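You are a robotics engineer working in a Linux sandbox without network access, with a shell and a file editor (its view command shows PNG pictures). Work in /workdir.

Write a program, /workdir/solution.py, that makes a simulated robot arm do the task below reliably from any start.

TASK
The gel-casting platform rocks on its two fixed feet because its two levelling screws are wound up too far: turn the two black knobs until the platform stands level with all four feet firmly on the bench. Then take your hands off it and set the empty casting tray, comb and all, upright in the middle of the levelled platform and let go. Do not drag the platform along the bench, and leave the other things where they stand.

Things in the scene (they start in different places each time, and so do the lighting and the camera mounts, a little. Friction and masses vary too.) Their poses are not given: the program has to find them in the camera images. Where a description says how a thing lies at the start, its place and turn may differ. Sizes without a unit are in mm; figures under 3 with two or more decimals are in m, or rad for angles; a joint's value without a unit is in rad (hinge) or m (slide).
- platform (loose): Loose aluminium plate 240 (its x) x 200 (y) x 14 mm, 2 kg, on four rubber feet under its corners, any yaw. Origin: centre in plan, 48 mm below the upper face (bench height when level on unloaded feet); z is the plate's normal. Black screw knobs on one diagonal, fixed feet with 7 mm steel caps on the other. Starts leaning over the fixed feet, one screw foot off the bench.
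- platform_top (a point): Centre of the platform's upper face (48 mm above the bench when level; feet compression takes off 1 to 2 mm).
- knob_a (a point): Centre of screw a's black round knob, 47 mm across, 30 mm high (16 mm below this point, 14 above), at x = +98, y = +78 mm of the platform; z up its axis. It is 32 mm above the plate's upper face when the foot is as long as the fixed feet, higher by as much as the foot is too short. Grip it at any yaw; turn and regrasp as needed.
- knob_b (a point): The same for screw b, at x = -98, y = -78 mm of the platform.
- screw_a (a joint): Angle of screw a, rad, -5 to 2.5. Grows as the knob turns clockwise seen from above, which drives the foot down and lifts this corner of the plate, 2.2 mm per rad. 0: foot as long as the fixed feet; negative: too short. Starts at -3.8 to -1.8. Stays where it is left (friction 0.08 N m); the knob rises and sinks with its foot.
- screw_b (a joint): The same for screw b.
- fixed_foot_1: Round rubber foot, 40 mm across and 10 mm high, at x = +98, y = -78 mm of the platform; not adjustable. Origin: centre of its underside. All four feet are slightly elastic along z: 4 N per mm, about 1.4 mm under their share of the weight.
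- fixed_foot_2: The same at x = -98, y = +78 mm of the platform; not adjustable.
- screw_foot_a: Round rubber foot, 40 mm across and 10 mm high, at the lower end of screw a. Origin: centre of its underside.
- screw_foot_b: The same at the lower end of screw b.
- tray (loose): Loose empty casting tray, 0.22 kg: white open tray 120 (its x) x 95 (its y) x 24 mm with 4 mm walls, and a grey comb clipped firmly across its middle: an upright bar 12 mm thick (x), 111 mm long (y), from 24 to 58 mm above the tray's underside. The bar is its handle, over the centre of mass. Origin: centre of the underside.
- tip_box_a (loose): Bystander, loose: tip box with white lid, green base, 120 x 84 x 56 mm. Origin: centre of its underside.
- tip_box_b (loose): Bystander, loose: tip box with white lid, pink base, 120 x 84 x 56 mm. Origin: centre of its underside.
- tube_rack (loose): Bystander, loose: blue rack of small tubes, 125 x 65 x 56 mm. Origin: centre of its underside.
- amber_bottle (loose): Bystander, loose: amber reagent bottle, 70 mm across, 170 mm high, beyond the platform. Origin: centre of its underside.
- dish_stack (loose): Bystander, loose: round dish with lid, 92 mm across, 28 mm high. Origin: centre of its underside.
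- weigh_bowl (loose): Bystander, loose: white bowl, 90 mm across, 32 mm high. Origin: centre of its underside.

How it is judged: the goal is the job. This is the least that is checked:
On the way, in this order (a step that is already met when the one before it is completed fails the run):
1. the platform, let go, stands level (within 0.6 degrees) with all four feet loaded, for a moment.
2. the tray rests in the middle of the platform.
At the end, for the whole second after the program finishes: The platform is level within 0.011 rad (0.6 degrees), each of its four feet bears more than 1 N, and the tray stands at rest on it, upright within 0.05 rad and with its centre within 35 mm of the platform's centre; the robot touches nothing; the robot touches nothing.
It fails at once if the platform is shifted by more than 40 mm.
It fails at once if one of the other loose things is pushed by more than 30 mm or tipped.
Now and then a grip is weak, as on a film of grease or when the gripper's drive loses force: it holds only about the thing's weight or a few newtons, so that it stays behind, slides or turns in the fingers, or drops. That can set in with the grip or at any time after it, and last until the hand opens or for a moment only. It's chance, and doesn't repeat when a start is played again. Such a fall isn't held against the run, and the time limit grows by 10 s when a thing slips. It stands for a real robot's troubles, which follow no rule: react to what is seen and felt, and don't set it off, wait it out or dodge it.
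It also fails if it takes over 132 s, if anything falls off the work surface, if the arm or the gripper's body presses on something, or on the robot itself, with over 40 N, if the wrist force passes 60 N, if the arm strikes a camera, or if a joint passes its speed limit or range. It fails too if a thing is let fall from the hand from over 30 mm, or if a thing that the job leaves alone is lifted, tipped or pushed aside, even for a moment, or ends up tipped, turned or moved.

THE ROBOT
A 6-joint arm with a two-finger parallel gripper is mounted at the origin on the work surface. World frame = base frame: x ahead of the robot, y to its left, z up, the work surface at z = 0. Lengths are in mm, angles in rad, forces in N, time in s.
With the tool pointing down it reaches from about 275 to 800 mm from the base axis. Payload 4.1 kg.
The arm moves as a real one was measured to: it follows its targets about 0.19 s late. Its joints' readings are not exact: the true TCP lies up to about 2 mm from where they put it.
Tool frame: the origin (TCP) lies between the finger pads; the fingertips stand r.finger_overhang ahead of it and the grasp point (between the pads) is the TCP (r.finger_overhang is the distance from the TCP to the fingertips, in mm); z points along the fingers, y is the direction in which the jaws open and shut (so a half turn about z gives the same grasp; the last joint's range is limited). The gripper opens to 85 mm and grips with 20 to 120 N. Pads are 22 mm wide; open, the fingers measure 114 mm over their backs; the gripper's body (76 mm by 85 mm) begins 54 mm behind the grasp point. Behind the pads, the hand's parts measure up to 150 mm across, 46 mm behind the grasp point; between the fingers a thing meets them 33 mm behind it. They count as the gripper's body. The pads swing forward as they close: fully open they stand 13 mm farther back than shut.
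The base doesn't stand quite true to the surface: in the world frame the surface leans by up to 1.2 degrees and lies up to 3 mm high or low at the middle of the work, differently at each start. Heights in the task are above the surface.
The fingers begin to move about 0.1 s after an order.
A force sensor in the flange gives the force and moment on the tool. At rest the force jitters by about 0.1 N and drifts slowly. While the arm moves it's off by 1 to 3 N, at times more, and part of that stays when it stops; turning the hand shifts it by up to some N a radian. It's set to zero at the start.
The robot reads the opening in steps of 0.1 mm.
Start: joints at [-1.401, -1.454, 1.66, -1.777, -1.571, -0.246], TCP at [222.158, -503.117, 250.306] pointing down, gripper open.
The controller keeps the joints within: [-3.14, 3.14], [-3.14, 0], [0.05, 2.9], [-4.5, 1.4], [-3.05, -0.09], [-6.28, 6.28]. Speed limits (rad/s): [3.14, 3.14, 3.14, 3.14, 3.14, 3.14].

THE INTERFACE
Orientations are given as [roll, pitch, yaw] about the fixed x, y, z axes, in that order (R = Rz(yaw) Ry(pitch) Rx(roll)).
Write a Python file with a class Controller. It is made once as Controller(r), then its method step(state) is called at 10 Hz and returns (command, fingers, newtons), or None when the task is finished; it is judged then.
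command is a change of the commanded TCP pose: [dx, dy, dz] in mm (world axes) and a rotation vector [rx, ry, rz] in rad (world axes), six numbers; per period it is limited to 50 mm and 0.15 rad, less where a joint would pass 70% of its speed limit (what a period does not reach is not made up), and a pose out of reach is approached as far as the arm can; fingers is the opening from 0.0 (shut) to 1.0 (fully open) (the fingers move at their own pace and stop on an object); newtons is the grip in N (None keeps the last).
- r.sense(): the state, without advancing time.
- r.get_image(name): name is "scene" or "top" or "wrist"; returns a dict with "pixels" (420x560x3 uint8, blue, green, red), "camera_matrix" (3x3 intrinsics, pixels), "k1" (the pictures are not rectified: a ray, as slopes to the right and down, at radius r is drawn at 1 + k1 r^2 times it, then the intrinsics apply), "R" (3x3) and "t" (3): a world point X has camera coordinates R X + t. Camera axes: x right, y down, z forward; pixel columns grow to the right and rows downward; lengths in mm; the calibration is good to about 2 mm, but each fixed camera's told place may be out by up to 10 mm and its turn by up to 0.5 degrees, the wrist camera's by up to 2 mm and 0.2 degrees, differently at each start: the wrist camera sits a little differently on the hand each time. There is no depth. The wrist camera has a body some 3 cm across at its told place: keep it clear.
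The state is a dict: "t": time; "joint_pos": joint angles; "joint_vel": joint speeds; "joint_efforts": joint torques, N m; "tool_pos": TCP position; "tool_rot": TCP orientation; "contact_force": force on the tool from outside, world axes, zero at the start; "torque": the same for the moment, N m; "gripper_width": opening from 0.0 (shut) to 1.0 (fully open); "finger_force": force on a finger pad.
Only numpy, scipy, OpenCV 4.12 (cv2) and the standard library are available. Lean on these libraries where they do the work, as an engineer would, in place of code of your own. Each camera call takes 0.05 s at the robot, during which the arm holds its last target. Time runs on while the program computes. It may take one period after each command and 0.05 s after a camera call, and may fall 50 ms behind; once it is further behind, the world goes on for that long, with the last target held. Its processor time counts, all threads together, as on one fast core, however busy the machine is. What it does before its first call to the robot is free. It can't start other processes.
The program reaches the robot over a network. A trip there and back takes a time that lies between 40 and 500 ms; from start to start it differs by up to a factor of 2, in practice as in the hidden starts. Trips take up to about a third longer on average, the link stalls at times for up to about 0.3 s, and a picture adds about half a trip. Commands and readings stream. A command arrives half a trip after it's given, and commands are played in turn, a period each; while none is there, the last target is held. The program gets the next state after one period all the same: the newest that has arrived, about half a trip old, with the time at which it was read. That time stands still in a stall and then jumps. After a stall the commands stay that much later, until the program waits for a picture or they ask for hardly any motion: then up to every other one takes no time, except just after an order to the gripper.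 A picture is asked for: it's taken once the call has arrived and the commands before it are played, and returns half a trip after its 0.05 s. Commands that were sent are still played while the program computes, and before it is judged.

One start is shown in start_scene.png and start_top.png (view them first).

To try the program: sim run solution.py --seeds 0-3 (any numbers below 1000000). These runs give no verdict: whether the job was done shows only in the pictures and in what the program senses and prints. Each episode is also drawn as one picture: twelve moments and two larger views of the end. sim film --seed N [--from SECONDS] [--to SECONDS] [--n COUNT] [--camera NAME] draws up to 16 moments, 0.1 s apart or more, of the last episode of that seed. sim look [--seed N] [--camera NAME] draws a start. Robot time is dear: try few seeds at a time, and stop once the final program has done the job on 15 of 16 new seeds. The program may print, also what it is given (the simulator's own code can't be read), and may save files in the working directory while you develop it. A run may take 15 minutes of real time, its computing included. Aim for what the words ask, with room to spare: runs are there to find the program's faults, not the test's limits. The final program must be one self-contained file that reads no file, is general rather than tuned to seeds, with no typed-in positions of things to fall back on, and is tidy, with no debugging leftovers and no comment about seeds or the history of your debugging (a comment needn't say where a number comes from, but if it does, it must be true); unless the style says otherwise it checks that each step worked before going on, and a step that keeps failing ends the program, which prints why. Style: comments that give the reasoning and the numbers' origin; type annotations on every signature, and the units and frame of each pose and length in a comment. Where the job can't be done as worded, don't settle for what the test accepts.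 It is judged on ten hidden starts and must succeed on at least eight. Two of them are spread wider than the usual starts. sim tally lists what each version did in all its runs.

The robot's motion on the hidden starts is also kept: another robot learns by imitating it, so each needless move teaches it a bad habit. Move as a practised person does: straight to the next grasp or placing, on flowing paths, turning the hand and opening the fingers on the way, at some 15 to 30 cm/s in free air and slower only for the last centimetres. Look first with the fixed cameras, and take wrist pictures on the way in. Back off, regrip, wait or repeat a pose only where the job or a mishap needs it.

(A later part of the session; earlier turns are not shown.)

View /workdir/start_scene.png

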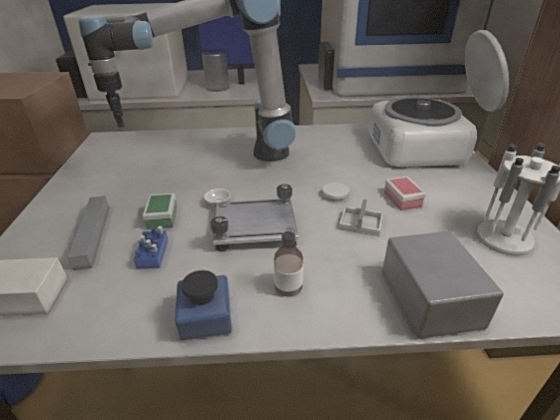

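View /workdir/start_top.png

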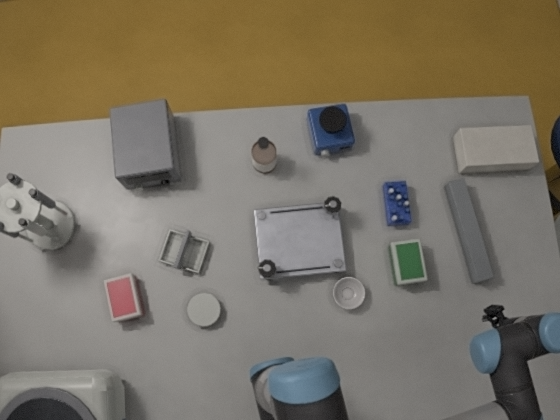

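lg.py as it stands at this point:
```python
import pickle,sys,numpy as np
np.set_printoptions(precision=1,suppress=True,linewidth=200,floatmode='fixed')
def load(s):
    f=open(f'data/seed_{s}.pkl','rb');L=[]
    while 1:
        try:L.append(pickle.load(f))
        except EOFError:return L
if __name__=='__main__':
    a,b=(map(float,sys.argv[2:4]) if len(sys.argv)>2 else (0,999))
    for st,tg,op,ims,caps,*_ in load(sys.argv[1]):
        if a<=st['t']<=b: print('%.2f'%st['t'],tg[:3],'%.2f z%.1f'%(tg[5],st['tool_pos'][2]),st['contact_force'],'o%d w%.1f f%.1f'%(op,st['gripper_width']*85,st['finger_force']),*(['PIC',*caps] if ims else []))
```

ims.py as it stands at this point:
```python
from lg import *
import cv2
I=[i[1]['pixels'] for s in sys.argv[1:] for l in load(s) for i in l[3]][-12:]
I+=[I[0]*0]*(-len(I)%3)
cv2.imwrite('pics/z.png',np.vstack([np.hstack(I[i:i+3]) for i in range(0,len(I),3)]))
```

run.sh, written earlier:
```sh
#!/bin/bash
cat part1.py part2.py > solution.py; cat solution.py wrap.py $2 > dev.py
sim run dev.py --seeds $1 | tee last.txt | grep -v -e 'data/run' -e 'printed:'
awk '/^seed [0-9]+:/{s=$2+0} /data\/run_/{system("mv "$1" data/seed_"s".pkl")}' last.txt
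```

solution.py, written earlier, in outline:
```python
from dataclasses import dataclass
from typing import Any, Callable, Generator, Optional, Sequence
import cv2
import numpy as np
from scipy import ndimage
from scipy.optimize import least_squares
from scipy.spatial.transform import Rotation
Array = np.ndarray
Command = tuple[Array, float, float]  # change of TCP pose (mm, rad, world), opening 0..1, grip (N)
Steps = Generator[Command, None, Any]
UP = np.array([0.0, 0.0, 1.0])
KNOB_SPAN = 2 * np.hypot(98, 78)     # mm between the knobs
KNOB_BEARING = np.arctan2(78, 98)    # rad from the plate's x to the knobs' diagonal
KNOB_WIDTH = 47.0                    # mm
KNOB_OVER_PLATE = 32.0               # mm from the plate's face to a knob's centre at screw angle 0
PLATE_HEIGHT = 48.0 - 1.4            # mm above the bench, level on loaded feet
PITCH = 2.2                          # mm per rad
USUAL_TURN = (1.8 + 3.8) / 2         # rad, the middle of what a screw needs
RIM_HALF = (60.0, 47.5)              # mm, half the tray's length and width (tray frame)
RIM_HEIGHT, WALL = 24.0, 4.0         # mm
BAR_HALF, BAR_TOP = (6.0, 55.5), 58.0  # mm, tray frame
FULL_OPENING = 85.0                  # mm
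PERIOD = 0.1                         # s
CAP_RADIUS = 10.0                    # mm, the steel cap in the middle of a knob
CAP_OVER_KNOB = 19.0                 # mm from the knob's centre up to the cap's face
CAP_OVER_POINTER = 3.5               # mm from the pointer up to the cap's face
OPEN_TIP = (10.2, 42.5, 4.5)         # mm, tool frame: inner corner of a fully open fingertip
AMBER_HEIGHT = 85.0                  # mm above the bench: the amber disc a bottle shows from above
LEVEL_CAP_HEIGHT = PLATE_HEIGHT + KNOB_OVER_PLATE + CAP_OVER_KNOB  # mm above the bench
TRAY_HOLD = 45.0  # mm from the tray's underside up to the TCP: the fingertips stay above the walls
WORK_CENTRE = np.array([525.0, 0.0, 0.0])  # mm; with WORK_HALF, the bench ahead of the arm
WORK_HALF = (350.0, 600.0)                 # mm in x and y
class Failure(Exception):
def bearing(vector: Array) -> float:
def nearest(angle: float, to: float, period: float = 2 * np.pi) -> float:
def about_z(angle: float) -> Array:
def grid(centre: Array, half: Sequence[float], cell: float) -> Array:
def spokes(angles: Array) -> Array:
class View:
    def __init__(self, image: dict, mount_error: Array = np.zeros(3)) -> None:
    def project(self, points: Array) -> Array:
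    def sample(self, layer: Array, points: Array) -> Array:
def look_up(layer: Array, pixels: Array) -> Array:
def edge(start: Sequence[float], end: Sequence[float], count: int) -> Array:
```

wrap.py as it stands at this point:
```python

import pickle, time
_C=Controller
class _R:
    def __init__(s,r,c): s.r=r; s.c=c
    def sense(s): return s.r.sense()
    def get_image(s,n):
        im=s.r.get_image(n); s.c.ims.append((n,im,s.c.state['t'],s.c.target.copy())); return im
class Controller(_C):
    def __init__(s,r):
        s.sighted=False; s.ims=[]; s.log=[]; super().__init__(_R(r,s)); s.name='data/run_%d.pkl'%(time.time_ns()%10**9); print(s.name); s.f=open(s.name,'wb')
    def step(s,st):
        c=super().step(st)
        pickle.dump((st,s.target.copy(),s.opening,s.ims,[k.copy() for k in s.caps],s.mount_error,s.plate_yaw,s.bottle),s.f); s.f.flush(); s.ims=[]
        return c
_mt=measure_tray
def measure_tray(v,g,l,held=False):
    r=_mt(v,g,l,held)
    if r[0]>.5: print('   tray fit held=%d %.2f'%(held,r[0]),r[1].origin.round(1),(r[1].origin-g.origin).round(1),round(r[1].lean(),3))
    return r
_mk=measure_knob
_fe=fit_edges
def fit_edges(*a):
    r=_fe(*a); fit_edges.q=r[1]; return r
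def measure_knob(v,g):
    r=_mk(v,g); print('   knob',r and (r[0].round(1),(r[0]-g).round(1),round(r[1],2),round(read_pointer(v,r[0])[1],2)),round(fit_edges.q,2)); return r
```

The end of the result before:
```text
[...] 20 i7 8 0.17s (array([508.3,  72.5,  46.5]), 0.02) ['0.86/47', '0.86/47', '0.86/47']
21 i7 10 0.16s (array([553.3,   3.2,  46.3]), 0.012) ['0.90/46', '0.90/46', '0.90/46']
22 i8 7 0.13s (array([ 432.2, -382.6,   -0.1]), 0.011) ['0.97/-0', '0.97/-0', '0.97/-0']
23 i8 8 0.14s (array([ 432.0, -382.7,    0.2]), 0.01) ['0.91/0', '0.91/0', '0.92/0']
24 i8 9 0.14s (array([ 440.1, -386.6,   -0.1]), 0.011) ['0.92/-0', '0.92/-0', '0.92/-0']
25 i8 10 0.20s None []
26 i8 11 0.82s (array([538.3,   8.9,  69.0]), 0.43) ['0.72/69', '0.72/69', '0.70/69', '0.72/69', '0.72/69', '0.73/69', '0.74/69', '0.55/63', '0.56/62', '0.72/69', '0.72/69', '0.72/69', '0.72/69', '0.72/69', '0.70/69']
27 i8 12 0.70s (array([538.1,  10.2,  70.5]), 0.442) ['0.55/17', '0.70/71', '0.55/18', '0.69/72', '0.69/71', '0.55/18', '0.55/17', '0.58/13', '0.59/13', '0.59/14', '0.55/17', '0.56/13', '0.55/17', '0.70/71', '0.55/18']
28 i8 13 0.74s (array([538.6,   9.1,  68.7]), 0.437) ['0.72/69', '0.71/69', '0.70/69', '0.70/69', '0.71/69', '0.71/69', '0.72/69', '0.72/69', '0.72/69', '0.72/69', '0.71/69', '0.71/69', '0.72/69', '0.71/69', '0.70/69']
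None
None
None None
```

```bash
cd /workdir; sed -i "s/if r\[0\]>.5: print('   tray fit/if r[0]>.5 and held: print('   tray fit/" wrap.py; cat >> wrap.py <<'E'
_lt=locate_tray
def locate_tray(v):
    T=_lt(v); print('   tray',T and (T.origin.round(1),round(T.lean(),3))); return T
E
(cat inj.py; echo DIST=150) > i2.py; (cat inj.py; echo DIST=999) > i3.py; ./run.sh 8 i1.py | grep -v 'knob ('; ./run.sh 9-10 i2.py | grep -v 'knob (';  ./run.sh 11 i3.py | grep -v 'knob ('
```

```text
seed 8: ran (38.38 s, 1.62 s of it while the program computed)
  peaks (forces smoothed over 0.04 s; joint_speed as a share of its limit): {'wrist_N': 11.5, 'joint_speed': 0.41}
    Screw 1 turned from -2.88 to -0.00 rad.
    Screw 2 turned from -2.36 to -0.06 rad.
       tray (array([ 4.322e+02, -3.826e+02, -1.000e-01]), 0.011)
       tray (array([535.3,  13.6,  70.1]), 0.453)
    The tray isn't in place; taking it again.
       tray fit held=1 0.79 [565.5  93.5  86.7] [0.1 0.9 0.5] 0.008
       tray (array([565.8,  92.7,  45. ]), 0.015)
    The tray stands 0.2 mm from the platform's centre.
seed 8 drawn, picture: /workdir/pics/film_30_8.png
1 run
seed 9: ran (45.79 s, 1.03 s of it while the program computed)
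  peaks (forces smoothed over 0.04 s; joint_speed as a share of its limit): {'wrist_N': 10.89, 'joint_speed': 0.5}
    Screw 1 turned from -3.55 to -0.08 rad.
    Screw 2 turned from -1.88 to -0.05 rad.
       tray (array([ 542.8, -266.9,   -0. ]), 0.02)
       tray (array([ 531.7, -181.7,    0.8]), 0.023)
    The tray isn't in place; taking it again.
       tray (array([ 5.313e+02, -1.819e+02, -2.000e-01]), 0.022)
    The tray isn't in place; taking it again.
       tray fit held=1 0.79 [581.8 -22.8  73.8] [-0.5  0.  -0.5] 0.008
       tray (array([587.7,  -3.8,  44.7]), 0.019)
    The tray stands 0.4 mm from the platform's centre.
seed 10: ran (50.27 s, 0.89 s of it while the program computed)
  peaks (forces smoothed over 0.04 s; joint_speed as a share of its limit): {'wrist_N': 14.59, 'joint_speed': 0.49}
    Screw 1 turned from -3.52 to -0.05 rad.
    Screw 2 turned from -3.31 to -0.11 rad.
       tray (array([ 4.367e+02, -3.017e+02, -4.000e-01]), 0.022)
       tray (array([ 482.2, -152.5,    1. ]), 0.034)
    The tray isn't in place; taking it again.
       tray fit held=1 0.84 [523.6  42.   83.3] [-0.7 -0.4 -0.8] 0.011
       tray (array([524.3,  42.9,  47.4]), 0.023)
    The tray stands 0.3 mm from the platform's centre.
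seed 9 drawn, picture: /workdir/pics/film_32_9.png
seed 10 drawn, picture: /workdir/pics/film_32_10.png
2 run
seed 11: ran (36.82 s, 2.34 s of it while the program computed)
  peaks (forces smoothed over 0.04 s; joint_speed as a share of its limit): {'wrist_N': 16.9, 'joint_speed': 0.46}
    Screw 1 turned from -2.44 to -0.03 rad.
    Screw 2 turned from -3.44 to -0.02 rad.
       tray (array([ 501.2, -365.8,   -2.3]), 0.009)
       tray (array([ 500.1, -367.3,   -4.1]), 0.008)
    The tray isn't in place; taking it again.
       tray fit held=1 0.79 [508.3 -98.7  81.5] [0.  1.4 2.2] 0.021
       tray (array([509.2, -99.5,  43.4]), 0.007)
    The tray stands 0.8 mm from the platform's centre.
seed 11 drawn, picture: /workdir/pics/film_33_11.png
1 run
```

```bash
cd /workdir; python3 lg.py 9 27 38 | awk 'NR%2==0 || /PIC/' | cut -c1-90; echo; python3 lg.py 10 | grep PIC | cut -c1-90; python3 lg.py 11 | grep -A1 PIC | cut -c1-90; python3 ims.py 9
```

View /workdir/pics/z.png

```text
27.12 [ 550.2 -227.0  119.4] -3.92 z46.7 [-6.8  0.6 -3.4] o0 w11.6 f24.3
27.32 [ 559.1 -174.4  119.4] -3.92 z65.7 [-7.4  0.3 -2.9] o0 w11.6 f24.3
27.48 [ 568.0 -121.9  119.4] -3.92 z93.1 [-7.2 -0.4 -1.7] o0 w11.6 f24.3
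27.71 [576.9 -69.4 119.4] -3.92 z115.3 [-7.9  0.0 -2.4] o0 w11.6 f24.3
27.92 [585.0 -21.2 119.4] -3.92 z118.8 [-7.9 -1.1 -3.1] o0 w11.6 f24.3
28.12 [588.0  -3.7 119.4] -3.92 z119.4 [-6.8 -1.1 -1.4] o0 w25.0 f0.0
28.32 [588.0  -3.7 135.7] -3.92 z119.4 [-6.3  0.5 -1.7] o85 w14.3 f0.0
28.48 [588.4  -7.8 180.5] -3.92 z119.4 [-7.2 -0.5 -0.5] o85 w0.0 f0.0
28.73 [591.2 -41.2 225.3] -3.92 z119.5 [-6.6  0.4 -1.2] o85 w0.0 f0.0
28.92 [595.5 -91.3 241.6] -3.92 z126.6 [-7.8 -0.6 -2.7] o85 w24.4 f0.0
29.11 [ 599.4 -137.2  241.6] -3.92 z155.5 [-6.1  1.0 -1.1] o85 w52.8 f0.0
29.31 [ 600.9 -153.9  241.6] -3.92 z199.6 [-7.4  0.5 -1.7] o85 w80.7 f0.0
29.42 [ 598.6 -154.8  241.6] -3.92 z219.8 [-6.1  2.5 -0.1] o45 w84.9 f0.0 PIC [464.5   8.4
30.38 [ 591.8 -157.6  241.6] -3.92 z241.6 [-6.8  1.1 -0.4] o45 w84.9 f0.0
30.56 [ 566.8 -167.7  241.6] -3.92 z241.6 [-6.9  1.1 -0.5] o45 w84.9 f0.0
30.76 [ 541.8 -177.9  231.6] -3.91 z241.6 [-6.1  1.2 -0.3] o45 w84.9 f0.0
30.98 [ 532.8 -181.6  203.9] -3.91 z241.6 [-5.8  1.4 -0.4] o45 w56.3 f0.0
31.18 [ 532.8 -181.6  173.8] -3.91 z241.4 [-7.0  0.6 -0.3] o45 w45.0 f0.0
31.38 [ 532.8 -181.6  143.7] -3.91 z234.6 [-7.1  0.3  0.7] o45 w45.0 f0.0
31.58 [ 532.8 -181.6  113.6] -3.91 z212.8 [-6.6  0.1 -0.6] o45 w45.0 f0.0
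31.77 [ 532.8 -181.6   83.4] -3.91 z189.4 [-7.8  1.2 -0.1] o45 w45.0 f0.0
31.98 [ 532.8 -181.6   55.8] -3.91 z159.8 [-6.2  0.3  0.1] o45 w45.0 f0.0
32.17 [ 532.8 -181.6   45.8] -3.91 z130.0 [-6.7  2.1 -0.4] o45 w45.0 f0.0
32.36 [ 532.8 -181.6   45.8] -3.91 z102.4 [-6.8  0.7 -0.9] o0 w45.0 f0.0
32.58 [ 532.8 -181.6   45.8] -3.91 z69.6 [-7.9  0.9 -0.3] o0 w45.0 f0.0
32.78 [ 532.8 -181.6   45.8] -3.91 z51.4 [-6.6 -0.5 -0.7] o0 w45.0 f0.0
32.98 [ 532.8 -181.6   45.8] -3.91 z46.5 [-6.6  0.1  0.0] o0 w34.2 f0.0
33.17 [ 532.8 -181.6   49.9] -3.91 z46.2 [-7.5 -0.0  6.2] o0 w11.7 f25.0
33.38 [ 532.8 -181.6   82.6] -3.91 z46.0 [-5.9  0.1  1.5] o0 w11.6 f25.0
33.58 [ 534.1 -177.4  115.3] -3.91 z46.0 [-6.0 -0.3  1.9] o0 w11.6 f25.0
33.77 [ 544.6 -143.5  119.4] -3.91 z47.2 [-6.7 -0.6 -2.7] o0 w11.6 f24.3
33.97 [560.4 -92.6 119.4] -3.91 z63.8 [-7.2  0.3 -3.0] o0 w11.4 f24.3
34.17 [568.3 -67.2 123.5] -3.91 z98.7 [-7.0 -0.1 -0.1] o85 w0.1 f0.0
34.37 [568.3 -67.2 156.1] -3.91 z115.5 [-6.5 -1.0 -0.6] o85 w0.0 f0.0
34.58 [568.0 -83.3 204.9] -3.91 z119.0 [-6.8 -0.1 -0.6] o85 w0.0 f0.0
34.77 [ 567.3 -127.4  237.5] -3.91 z120.9 [-6.0  0.9 -1.3] o85 w9.6 f0.0
34.96 [ 566.5 -175.5  241.6] -3.91 z136.3 [-7.6  0.9 -1.8] o85 w36.8 f0.0
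35.17 [ 566.0 -207.6  241.6] -3.91 z179.2 [-8.3  0.7 -0.1] o85 w68.6 f0.0
35.36 [ 564.1 -210.0  241.6] -3.91 z217.1 [-7.2  1.7 -0.1] o45 w84.9 f0.0 PIC [464.5   8.4
36.42 [ 549.1 -196.6  239.1] -3.91 z241.6 [-6.6  1.0 -0.2] o45 w84.9 f0.0
36.62 [ 534.1 -183.3  218.9] -3.92 z241.6 [-6.7  1.2 -0.6] o45 w84.9 f0.0
36.83 [ 532.3 -181.6  188.6] -3.92 z241.6 [-6.5  0.5 -0.3] o45 w69.4 f0.0
37.02 [ 532.3 -181.6  158.3] -3.92 z241.4 [-5.5  0.2  0.2] o45 w45.0 f0.0
37.23 [ 532.3 -181.6  128.0] -3.92 z235.1 [-7.1  0.2 -0.3] o45 w45.0 f0.0
37.42 [ 532.3 -181.6   97.8] -3.92 z214.8 [-7.1  0.6 -0.3] o45 w45.0 f0.0
37.62 [ 532.3 -181.6   67.5] -3.92 z184.7 [-6.4  0.4 -1.1] o45 w45.0 f0.0
37.83 [ 532.3 -181.6   47.3] -3.92 z154.6 [-6.2 -0.7 -0.5] o45 w45.0 f0.0

0.00 [ 223.7 -498.8  249.7] -1.14 z250.3 [0.0 0.0 0.0] o72 w84.9 f0.0 PIC [447.0 146.0  97
4.38 [447.7 145.6 155.4] 0.97 z177.7 [ 1.6 -3.4 -0.9] o72 w72.0 f0.0 PIC [451.3 143.6 107.
9.94 [451.1 143.3  85.6] -2.55 z85.8 [0.2 1.1 0.4] o72 w49.0 f0.0 PIC [449.8 142.1 105.9] 
14.60 [449.8 142.1  88.7] -5.46 z86.0 [4.6 7.6 5.0] o72 w45.8 f34.8 PIC [451.4 143.6 100.4
17.77 [597.8 -58.8 155.1] -3.04 z157.7 [ 3.6  0.7 -0.0] o72 w72.0 f0.0 PIC [451.4 143.6 10
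23.12 [596.7 -57.6  82.7] -6.35 z82.7 [ 3.7 -6.7 -4.2] o72 w45.9 f32.2 PIC [451.4 143.6 10
26.25 [597.9 -58.4  81.5] -5.52 z81.9 [ -2.8 -10.4   5.9] o72 w45.9 f34.1 PIC [451.4 143.6
29.41 [598.6 -57.8  83.9] -6.40 z80.9 [ 3.8 -5.6  0.2] o85 w45.9 f33.4 PIC [451.4 143.6 10
32.05 [ 431.7 -297.2  122.8] -5.24 z137.7 [ 2.9 -2.7 -1.3] o45 w84.9 f0.0 PIC [451.4 143.6
38.27 [493.2 -33.8 241.6] -5.24 z149.2 [ 2.9 -2.8 -1.8] o45 w46.7 f0.0 PIC [451.4 143.6 10
44.40 [524.6  42.7 120.3] -4.78 z154.2 [ 3.1 -3.5 -2.7] o0 w11.6 f24.3 PIC [451.4 143.6 10
47.83 [524.6  42.7 171.6] -4.78 z92.5 [ 3.8 -2.0 -0.0] o85 w84.9 f0.0 PIC [451.4 143.6 100
0.00 [ 224.1 -499.1  249.6] -1.15 z250.3 [0.0 0.0 0.0] o72 w84.9 f0.0 PIC [475.0  26.0  97
1.18 [ 229.8 -487.1  247.5] -1.13 z250.3 [ 0.1 -0.3 -0.3] o72 w84.9 f0.0
--
3.60 [475.0  26.0 157.6] -0.39 z171.9 [ 1.2 -1.5  0.7] o72 w72.0 f0.0 PIC [475.0  26.0  97
4.17 [476.4  25.8 157.6] -0.39 z157.8 [ 1.5 -0.4  0.5] o72 w72.0 f0.0
--
8.07 [491.7  23.7  84.3] -2.83 z85.2 [-9.6  5.3  5.7] o72 w49.0 f3.6 PIC [489.2  23.7  93.
8.65 [490.7  23.7  82.1] -2.83 z85.3 [-2.3  2.7 -0.0] o72 w72.0 f0.0
--
10.26 [489.3  23.4  83.3] -3.09 z78.9 [-2.7  6.9  4.1] o72 w45.8 f34.1 PIC [489.1  23.8  9
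10.83 [489.3  23.4  96.4] -3.09 z78.9 [-1.3  3.0  0.4] o72 w72.0 f0.0
--
12.22 [ 538.2 -222.3  157.6] -3.09 z157.8 [-1.7  3.1  0.7] o72 w72.0 f0.0 PIC [489.1  23.8
12.82 [ 536.9 -222.3  155.4] -3.09 z157.6 [-1.1  3.3  0.4] o72 w72.0 f0.0
--
17.31 [ 530.5 -222.4   90.0] -6.53 z87.2 [12.3 -6.6  9.2] o85 w45.6 f34.9 PIC [489.1  23.8
17.88 [ 530.5 -222.4  103.0] -6.53 z85.7 [2.2 0.4 0.5] o85 w72.0 f0.0
--
19.88 [ 489.7 -365.0  122.7] -4.87 z137.5 [ 1.5  3.0 -0.6] o45 w84.9 f0.0 PIC [489.1  23.8
20.62 [ 494.3 -365.2  115.9] -4.87 z125.1 [2.0 3.9 0.3] o45 w84.9 f0.0
--
23.93 [ 495.1 -407.7  241.6] -4.86 z194.3 [1.2 5.7 0.1] o45 w60.2 f0.0 PIC [489.1  23.8  9
24.71 [ 496.0 -400.6  241.6] -4.86 z241.5 [1.3 3.8 0.1] o45 w84.9 f0.0
--
29.42 [508.4 -99.8 115.1] -4.87 z145.8 [ 2.6  3.8 -1.6] o0 w11.6 f27.7 PIC [489.1  23.8  9
29.98 [ 508.4 -100.0  111.9] -4.87 z116.6 [ 2.0  4.0 -0.9] o0 w11.6 f27.7
--
33.28 [508.4 -99.8 166.2] -4.87 z95.4 [ 1.9  3.7 -1.8] o85 w84.9 f0.0 PIC [489.1  23.8  93
```

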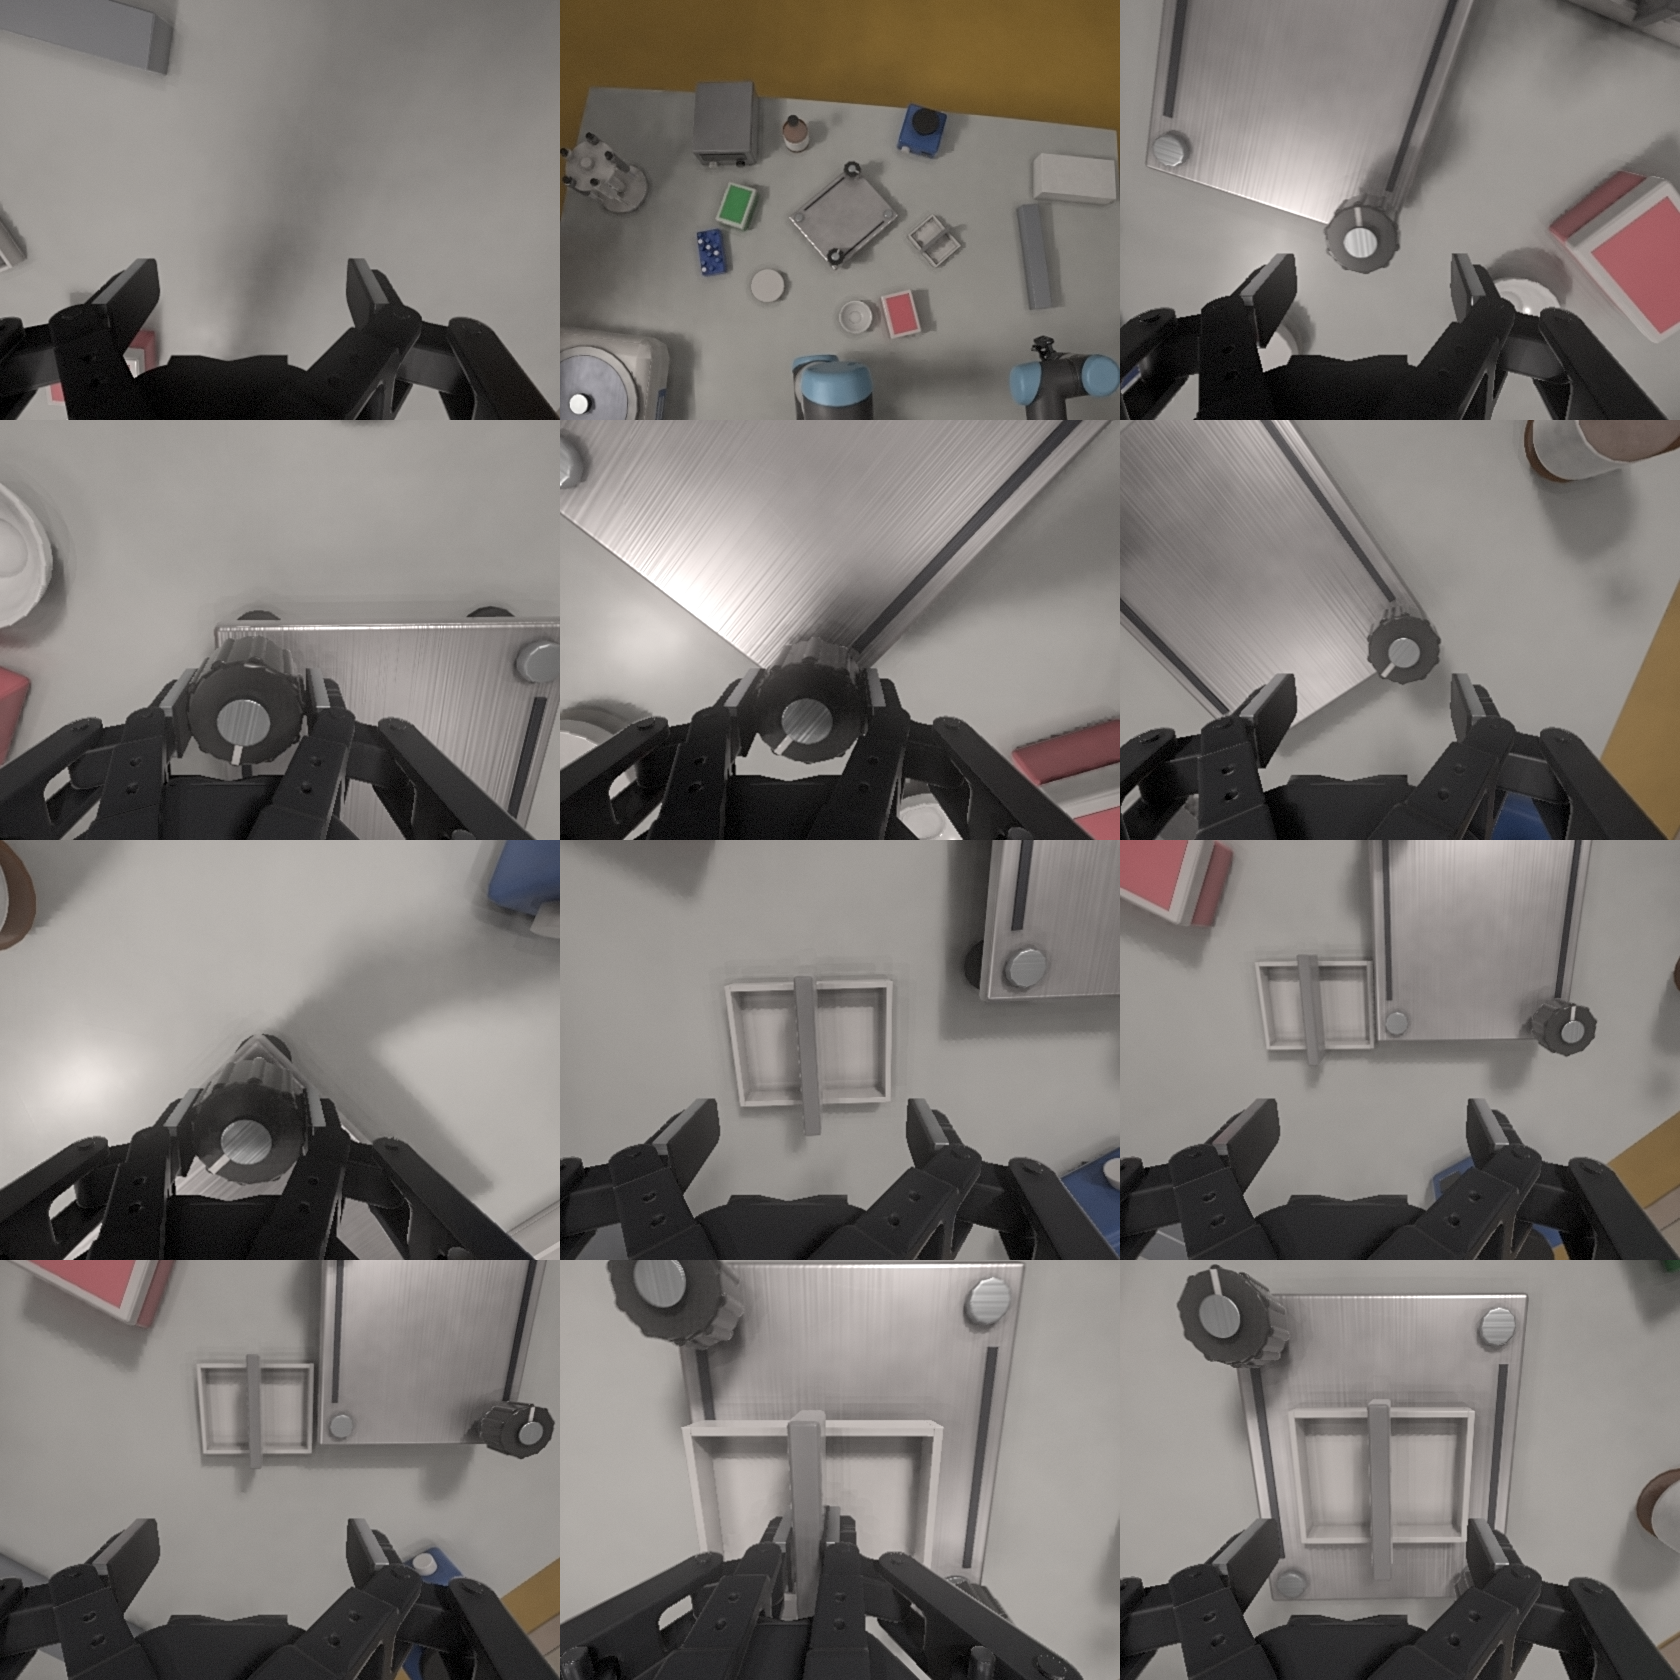

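```bash
cd /workdir; python3 lg.py 10 19 30 | awk 'NR%3==0 || /PIC/' | cut -c1-130; python3 - <<'E'
from lg import *
from solution import *
L=load(10); P=[(i,l) for l in L for i in l[3]]; O=[]
for i,l in P[5:9]:
    v=View(i[1],l[5]); r=measure_knob(v,l[4][1]); print(r, r and nearest(r[1]-l[6],1.5),l[7]); O.append(cv2.resize(v.colour[140:380,130:370],None,fx=2,fy=2))
cv2.imwrite('pics/z.png',np.hstack(O))
E
```

View /workdir/pics/z.png

```text
19.23 [600.3 -60.8  83.1] -3.04 z153.7 [3.1 0.9 0.5] o72 w72.0 f0.0
19.51 [600.3 -60.8  83.1] -3.04 z127.1 [2.9 1.1 0.8] o0 w72.0 f0.0
19.80 [600.3 -60.8  83.1] -3.04 z92.8 [2.4 1.5 0.2] o0 w72.0 f0.0
20.10 [600.3 -60.8  83.1] -3.04 z83.7 [ 3.3  1.3 -0.1] o0 w56.6 f0.0
20.42 [600.1 -60.6  83.1] -3.24 z83.2 [3.9 4.6 2.5] o0 w45.9 f34.6
20.73 [599.7 -60.2  83.1] -3.64 z83.2 [3.9 4.8 2.6] o0 w45.9 f34.6
21.02 [599.2 -59.9  83.1] -4.03 z83.2 [4.3 4.2 1.7] o0 w45.9 f34.4
21.32 [598.8 -59.5  83.1] -4.43 z83.1 [4.3 0.1 0.9] o0 w45.9 f33.4
21.57 [598.4 -59.1  83.1] -4.83 z83.0 [ 4.7 -2.0 -0.1] o0 w45.9 f33.0
21.93 [597.9 -58.7  83.1] -5.22 z82.9 [ 1.5 -5.6 -0.9] o0 w45.9 f32.8
22.23 [597.5 -58.4  83.1] -5.62 z82.8 [ 2.1 -5.2 -0.1] o0 w45.9 f32.4
22.51 [597.0 -58.0  83.1] -6.02 z82.7 [ 3.3 -6.3 -1.6] o0 w45.9 f32.3
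22.82 [596.7 -57.7  83.0] -6.33 z82.7 [ 2.6 -5.2 -2.9] o0 w45.9 f32.2
23.12 [596.7 -57.6  82.7] -6.35 z82.7 [ 3.7 -6.7 -4.2] o72 w45.9 f32.2 PIC [451.4 143.6 100.4] [596.7 -57.6  96.3]
24.15 [596.7 -57.6  81.3] -6.35 z82.9 [ 0.9 -3.0  0.1] o72 w72.0 f0.0
24.43 [596.7 -57.6  81.3] -6.35 z82.9 [ 1.1 -2.3 -0.2] o0 w72.0 f0.0
24.76 [596.7 -57.6  81.3] -6.35 z81.8 [ 0.7 -2.4  0.4] o0 w72.0 f0.0
25.05 [596.7 -57.6  81.3] -6.35 z81.4 [ 1.1 -2.4  0.9] o0 w51.7 f0.0
25.33 [596.8 -57.7  81.4] -6.17 z81.7 [-1.0 -7.4  3.6] o0 w45.9 f33.8
25.65 [597.2 -58.1  81.5] -5.81 z81.7 [-1.3 -7.5  3.8] o0 w45.9 f33.8
25.93 [597.5 -58.3  81.6] -5.54 z81.7 [-1.3 -8.8  4.0] o0 w45.9 f33.8
26.25 [597.9 -58.4  81.5] -5.52 z81.9 [ -2.8 -10.4   5.9] o72 w45.9 f34.1 PIC [451.4 143.6 100.4] [599.5 -58.7  95.7]
27.30 [599.5 -58.7  80.7] -5.52 z81.7 [ 1.7 -3.4  0.1] o72 w72.0 f0.0
27.58 [599.5 -58.7  80.7] -5.52 z81.7 [ 1.9 -3.2 -0.0] o0 w72.0 f0.0
27.91 [599.5 -58.7  80.7] -5.52 z81.0 [ 1.9 -3.4 -0.3] o0 w72.0 f0.0
28.21 [599.5 -58.7  80.7] -5.52 z80.8 [ 2.1 -3.2  0.2] o0 w53.0 f0.0
28.52 [599.3 -58.5  80.7] -5.71 z80.8 [ 1.1 -2.7  2.3] o0 w45.9 f34.2
28.81 [598.9 -58.1  80.7] -6.08 z80.8 [ 1.1 -2.5  2.4] o0 w45.9 f34.2
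29.11 [598.6 -57.9  80.7] -6.38 z80.8 [ 1.9 -3.9  1.5] o0 w45.9 f34.0
29.41 [598.6 -57.8  83.9] -6.40 z80.9 [ 3.8 -5.6  0.2] o85 w45.9 f33.4 PIC [451.4 143.6 100.4] [597.7 -58.2  94.7]
(array([600.4, -60.8,  98.1]), 4.834562028024293) 3.3063538741713634 [811.3 165.6  85.0]
(array([596.7, -57.6,  96.3]), 0.6981317007977318) -0.830076453055198 [811.3 165.6  85.0]
(array([599.5, -58.7,  95.8]), 2.4085543677521746) 0.8803462138992448 [811.3 165.6  85.0]
(array([597.7, -58.2,  94.6]), 1.6406094968746698) 0.1124013430217401 [811.3 165.6  85.0]
```

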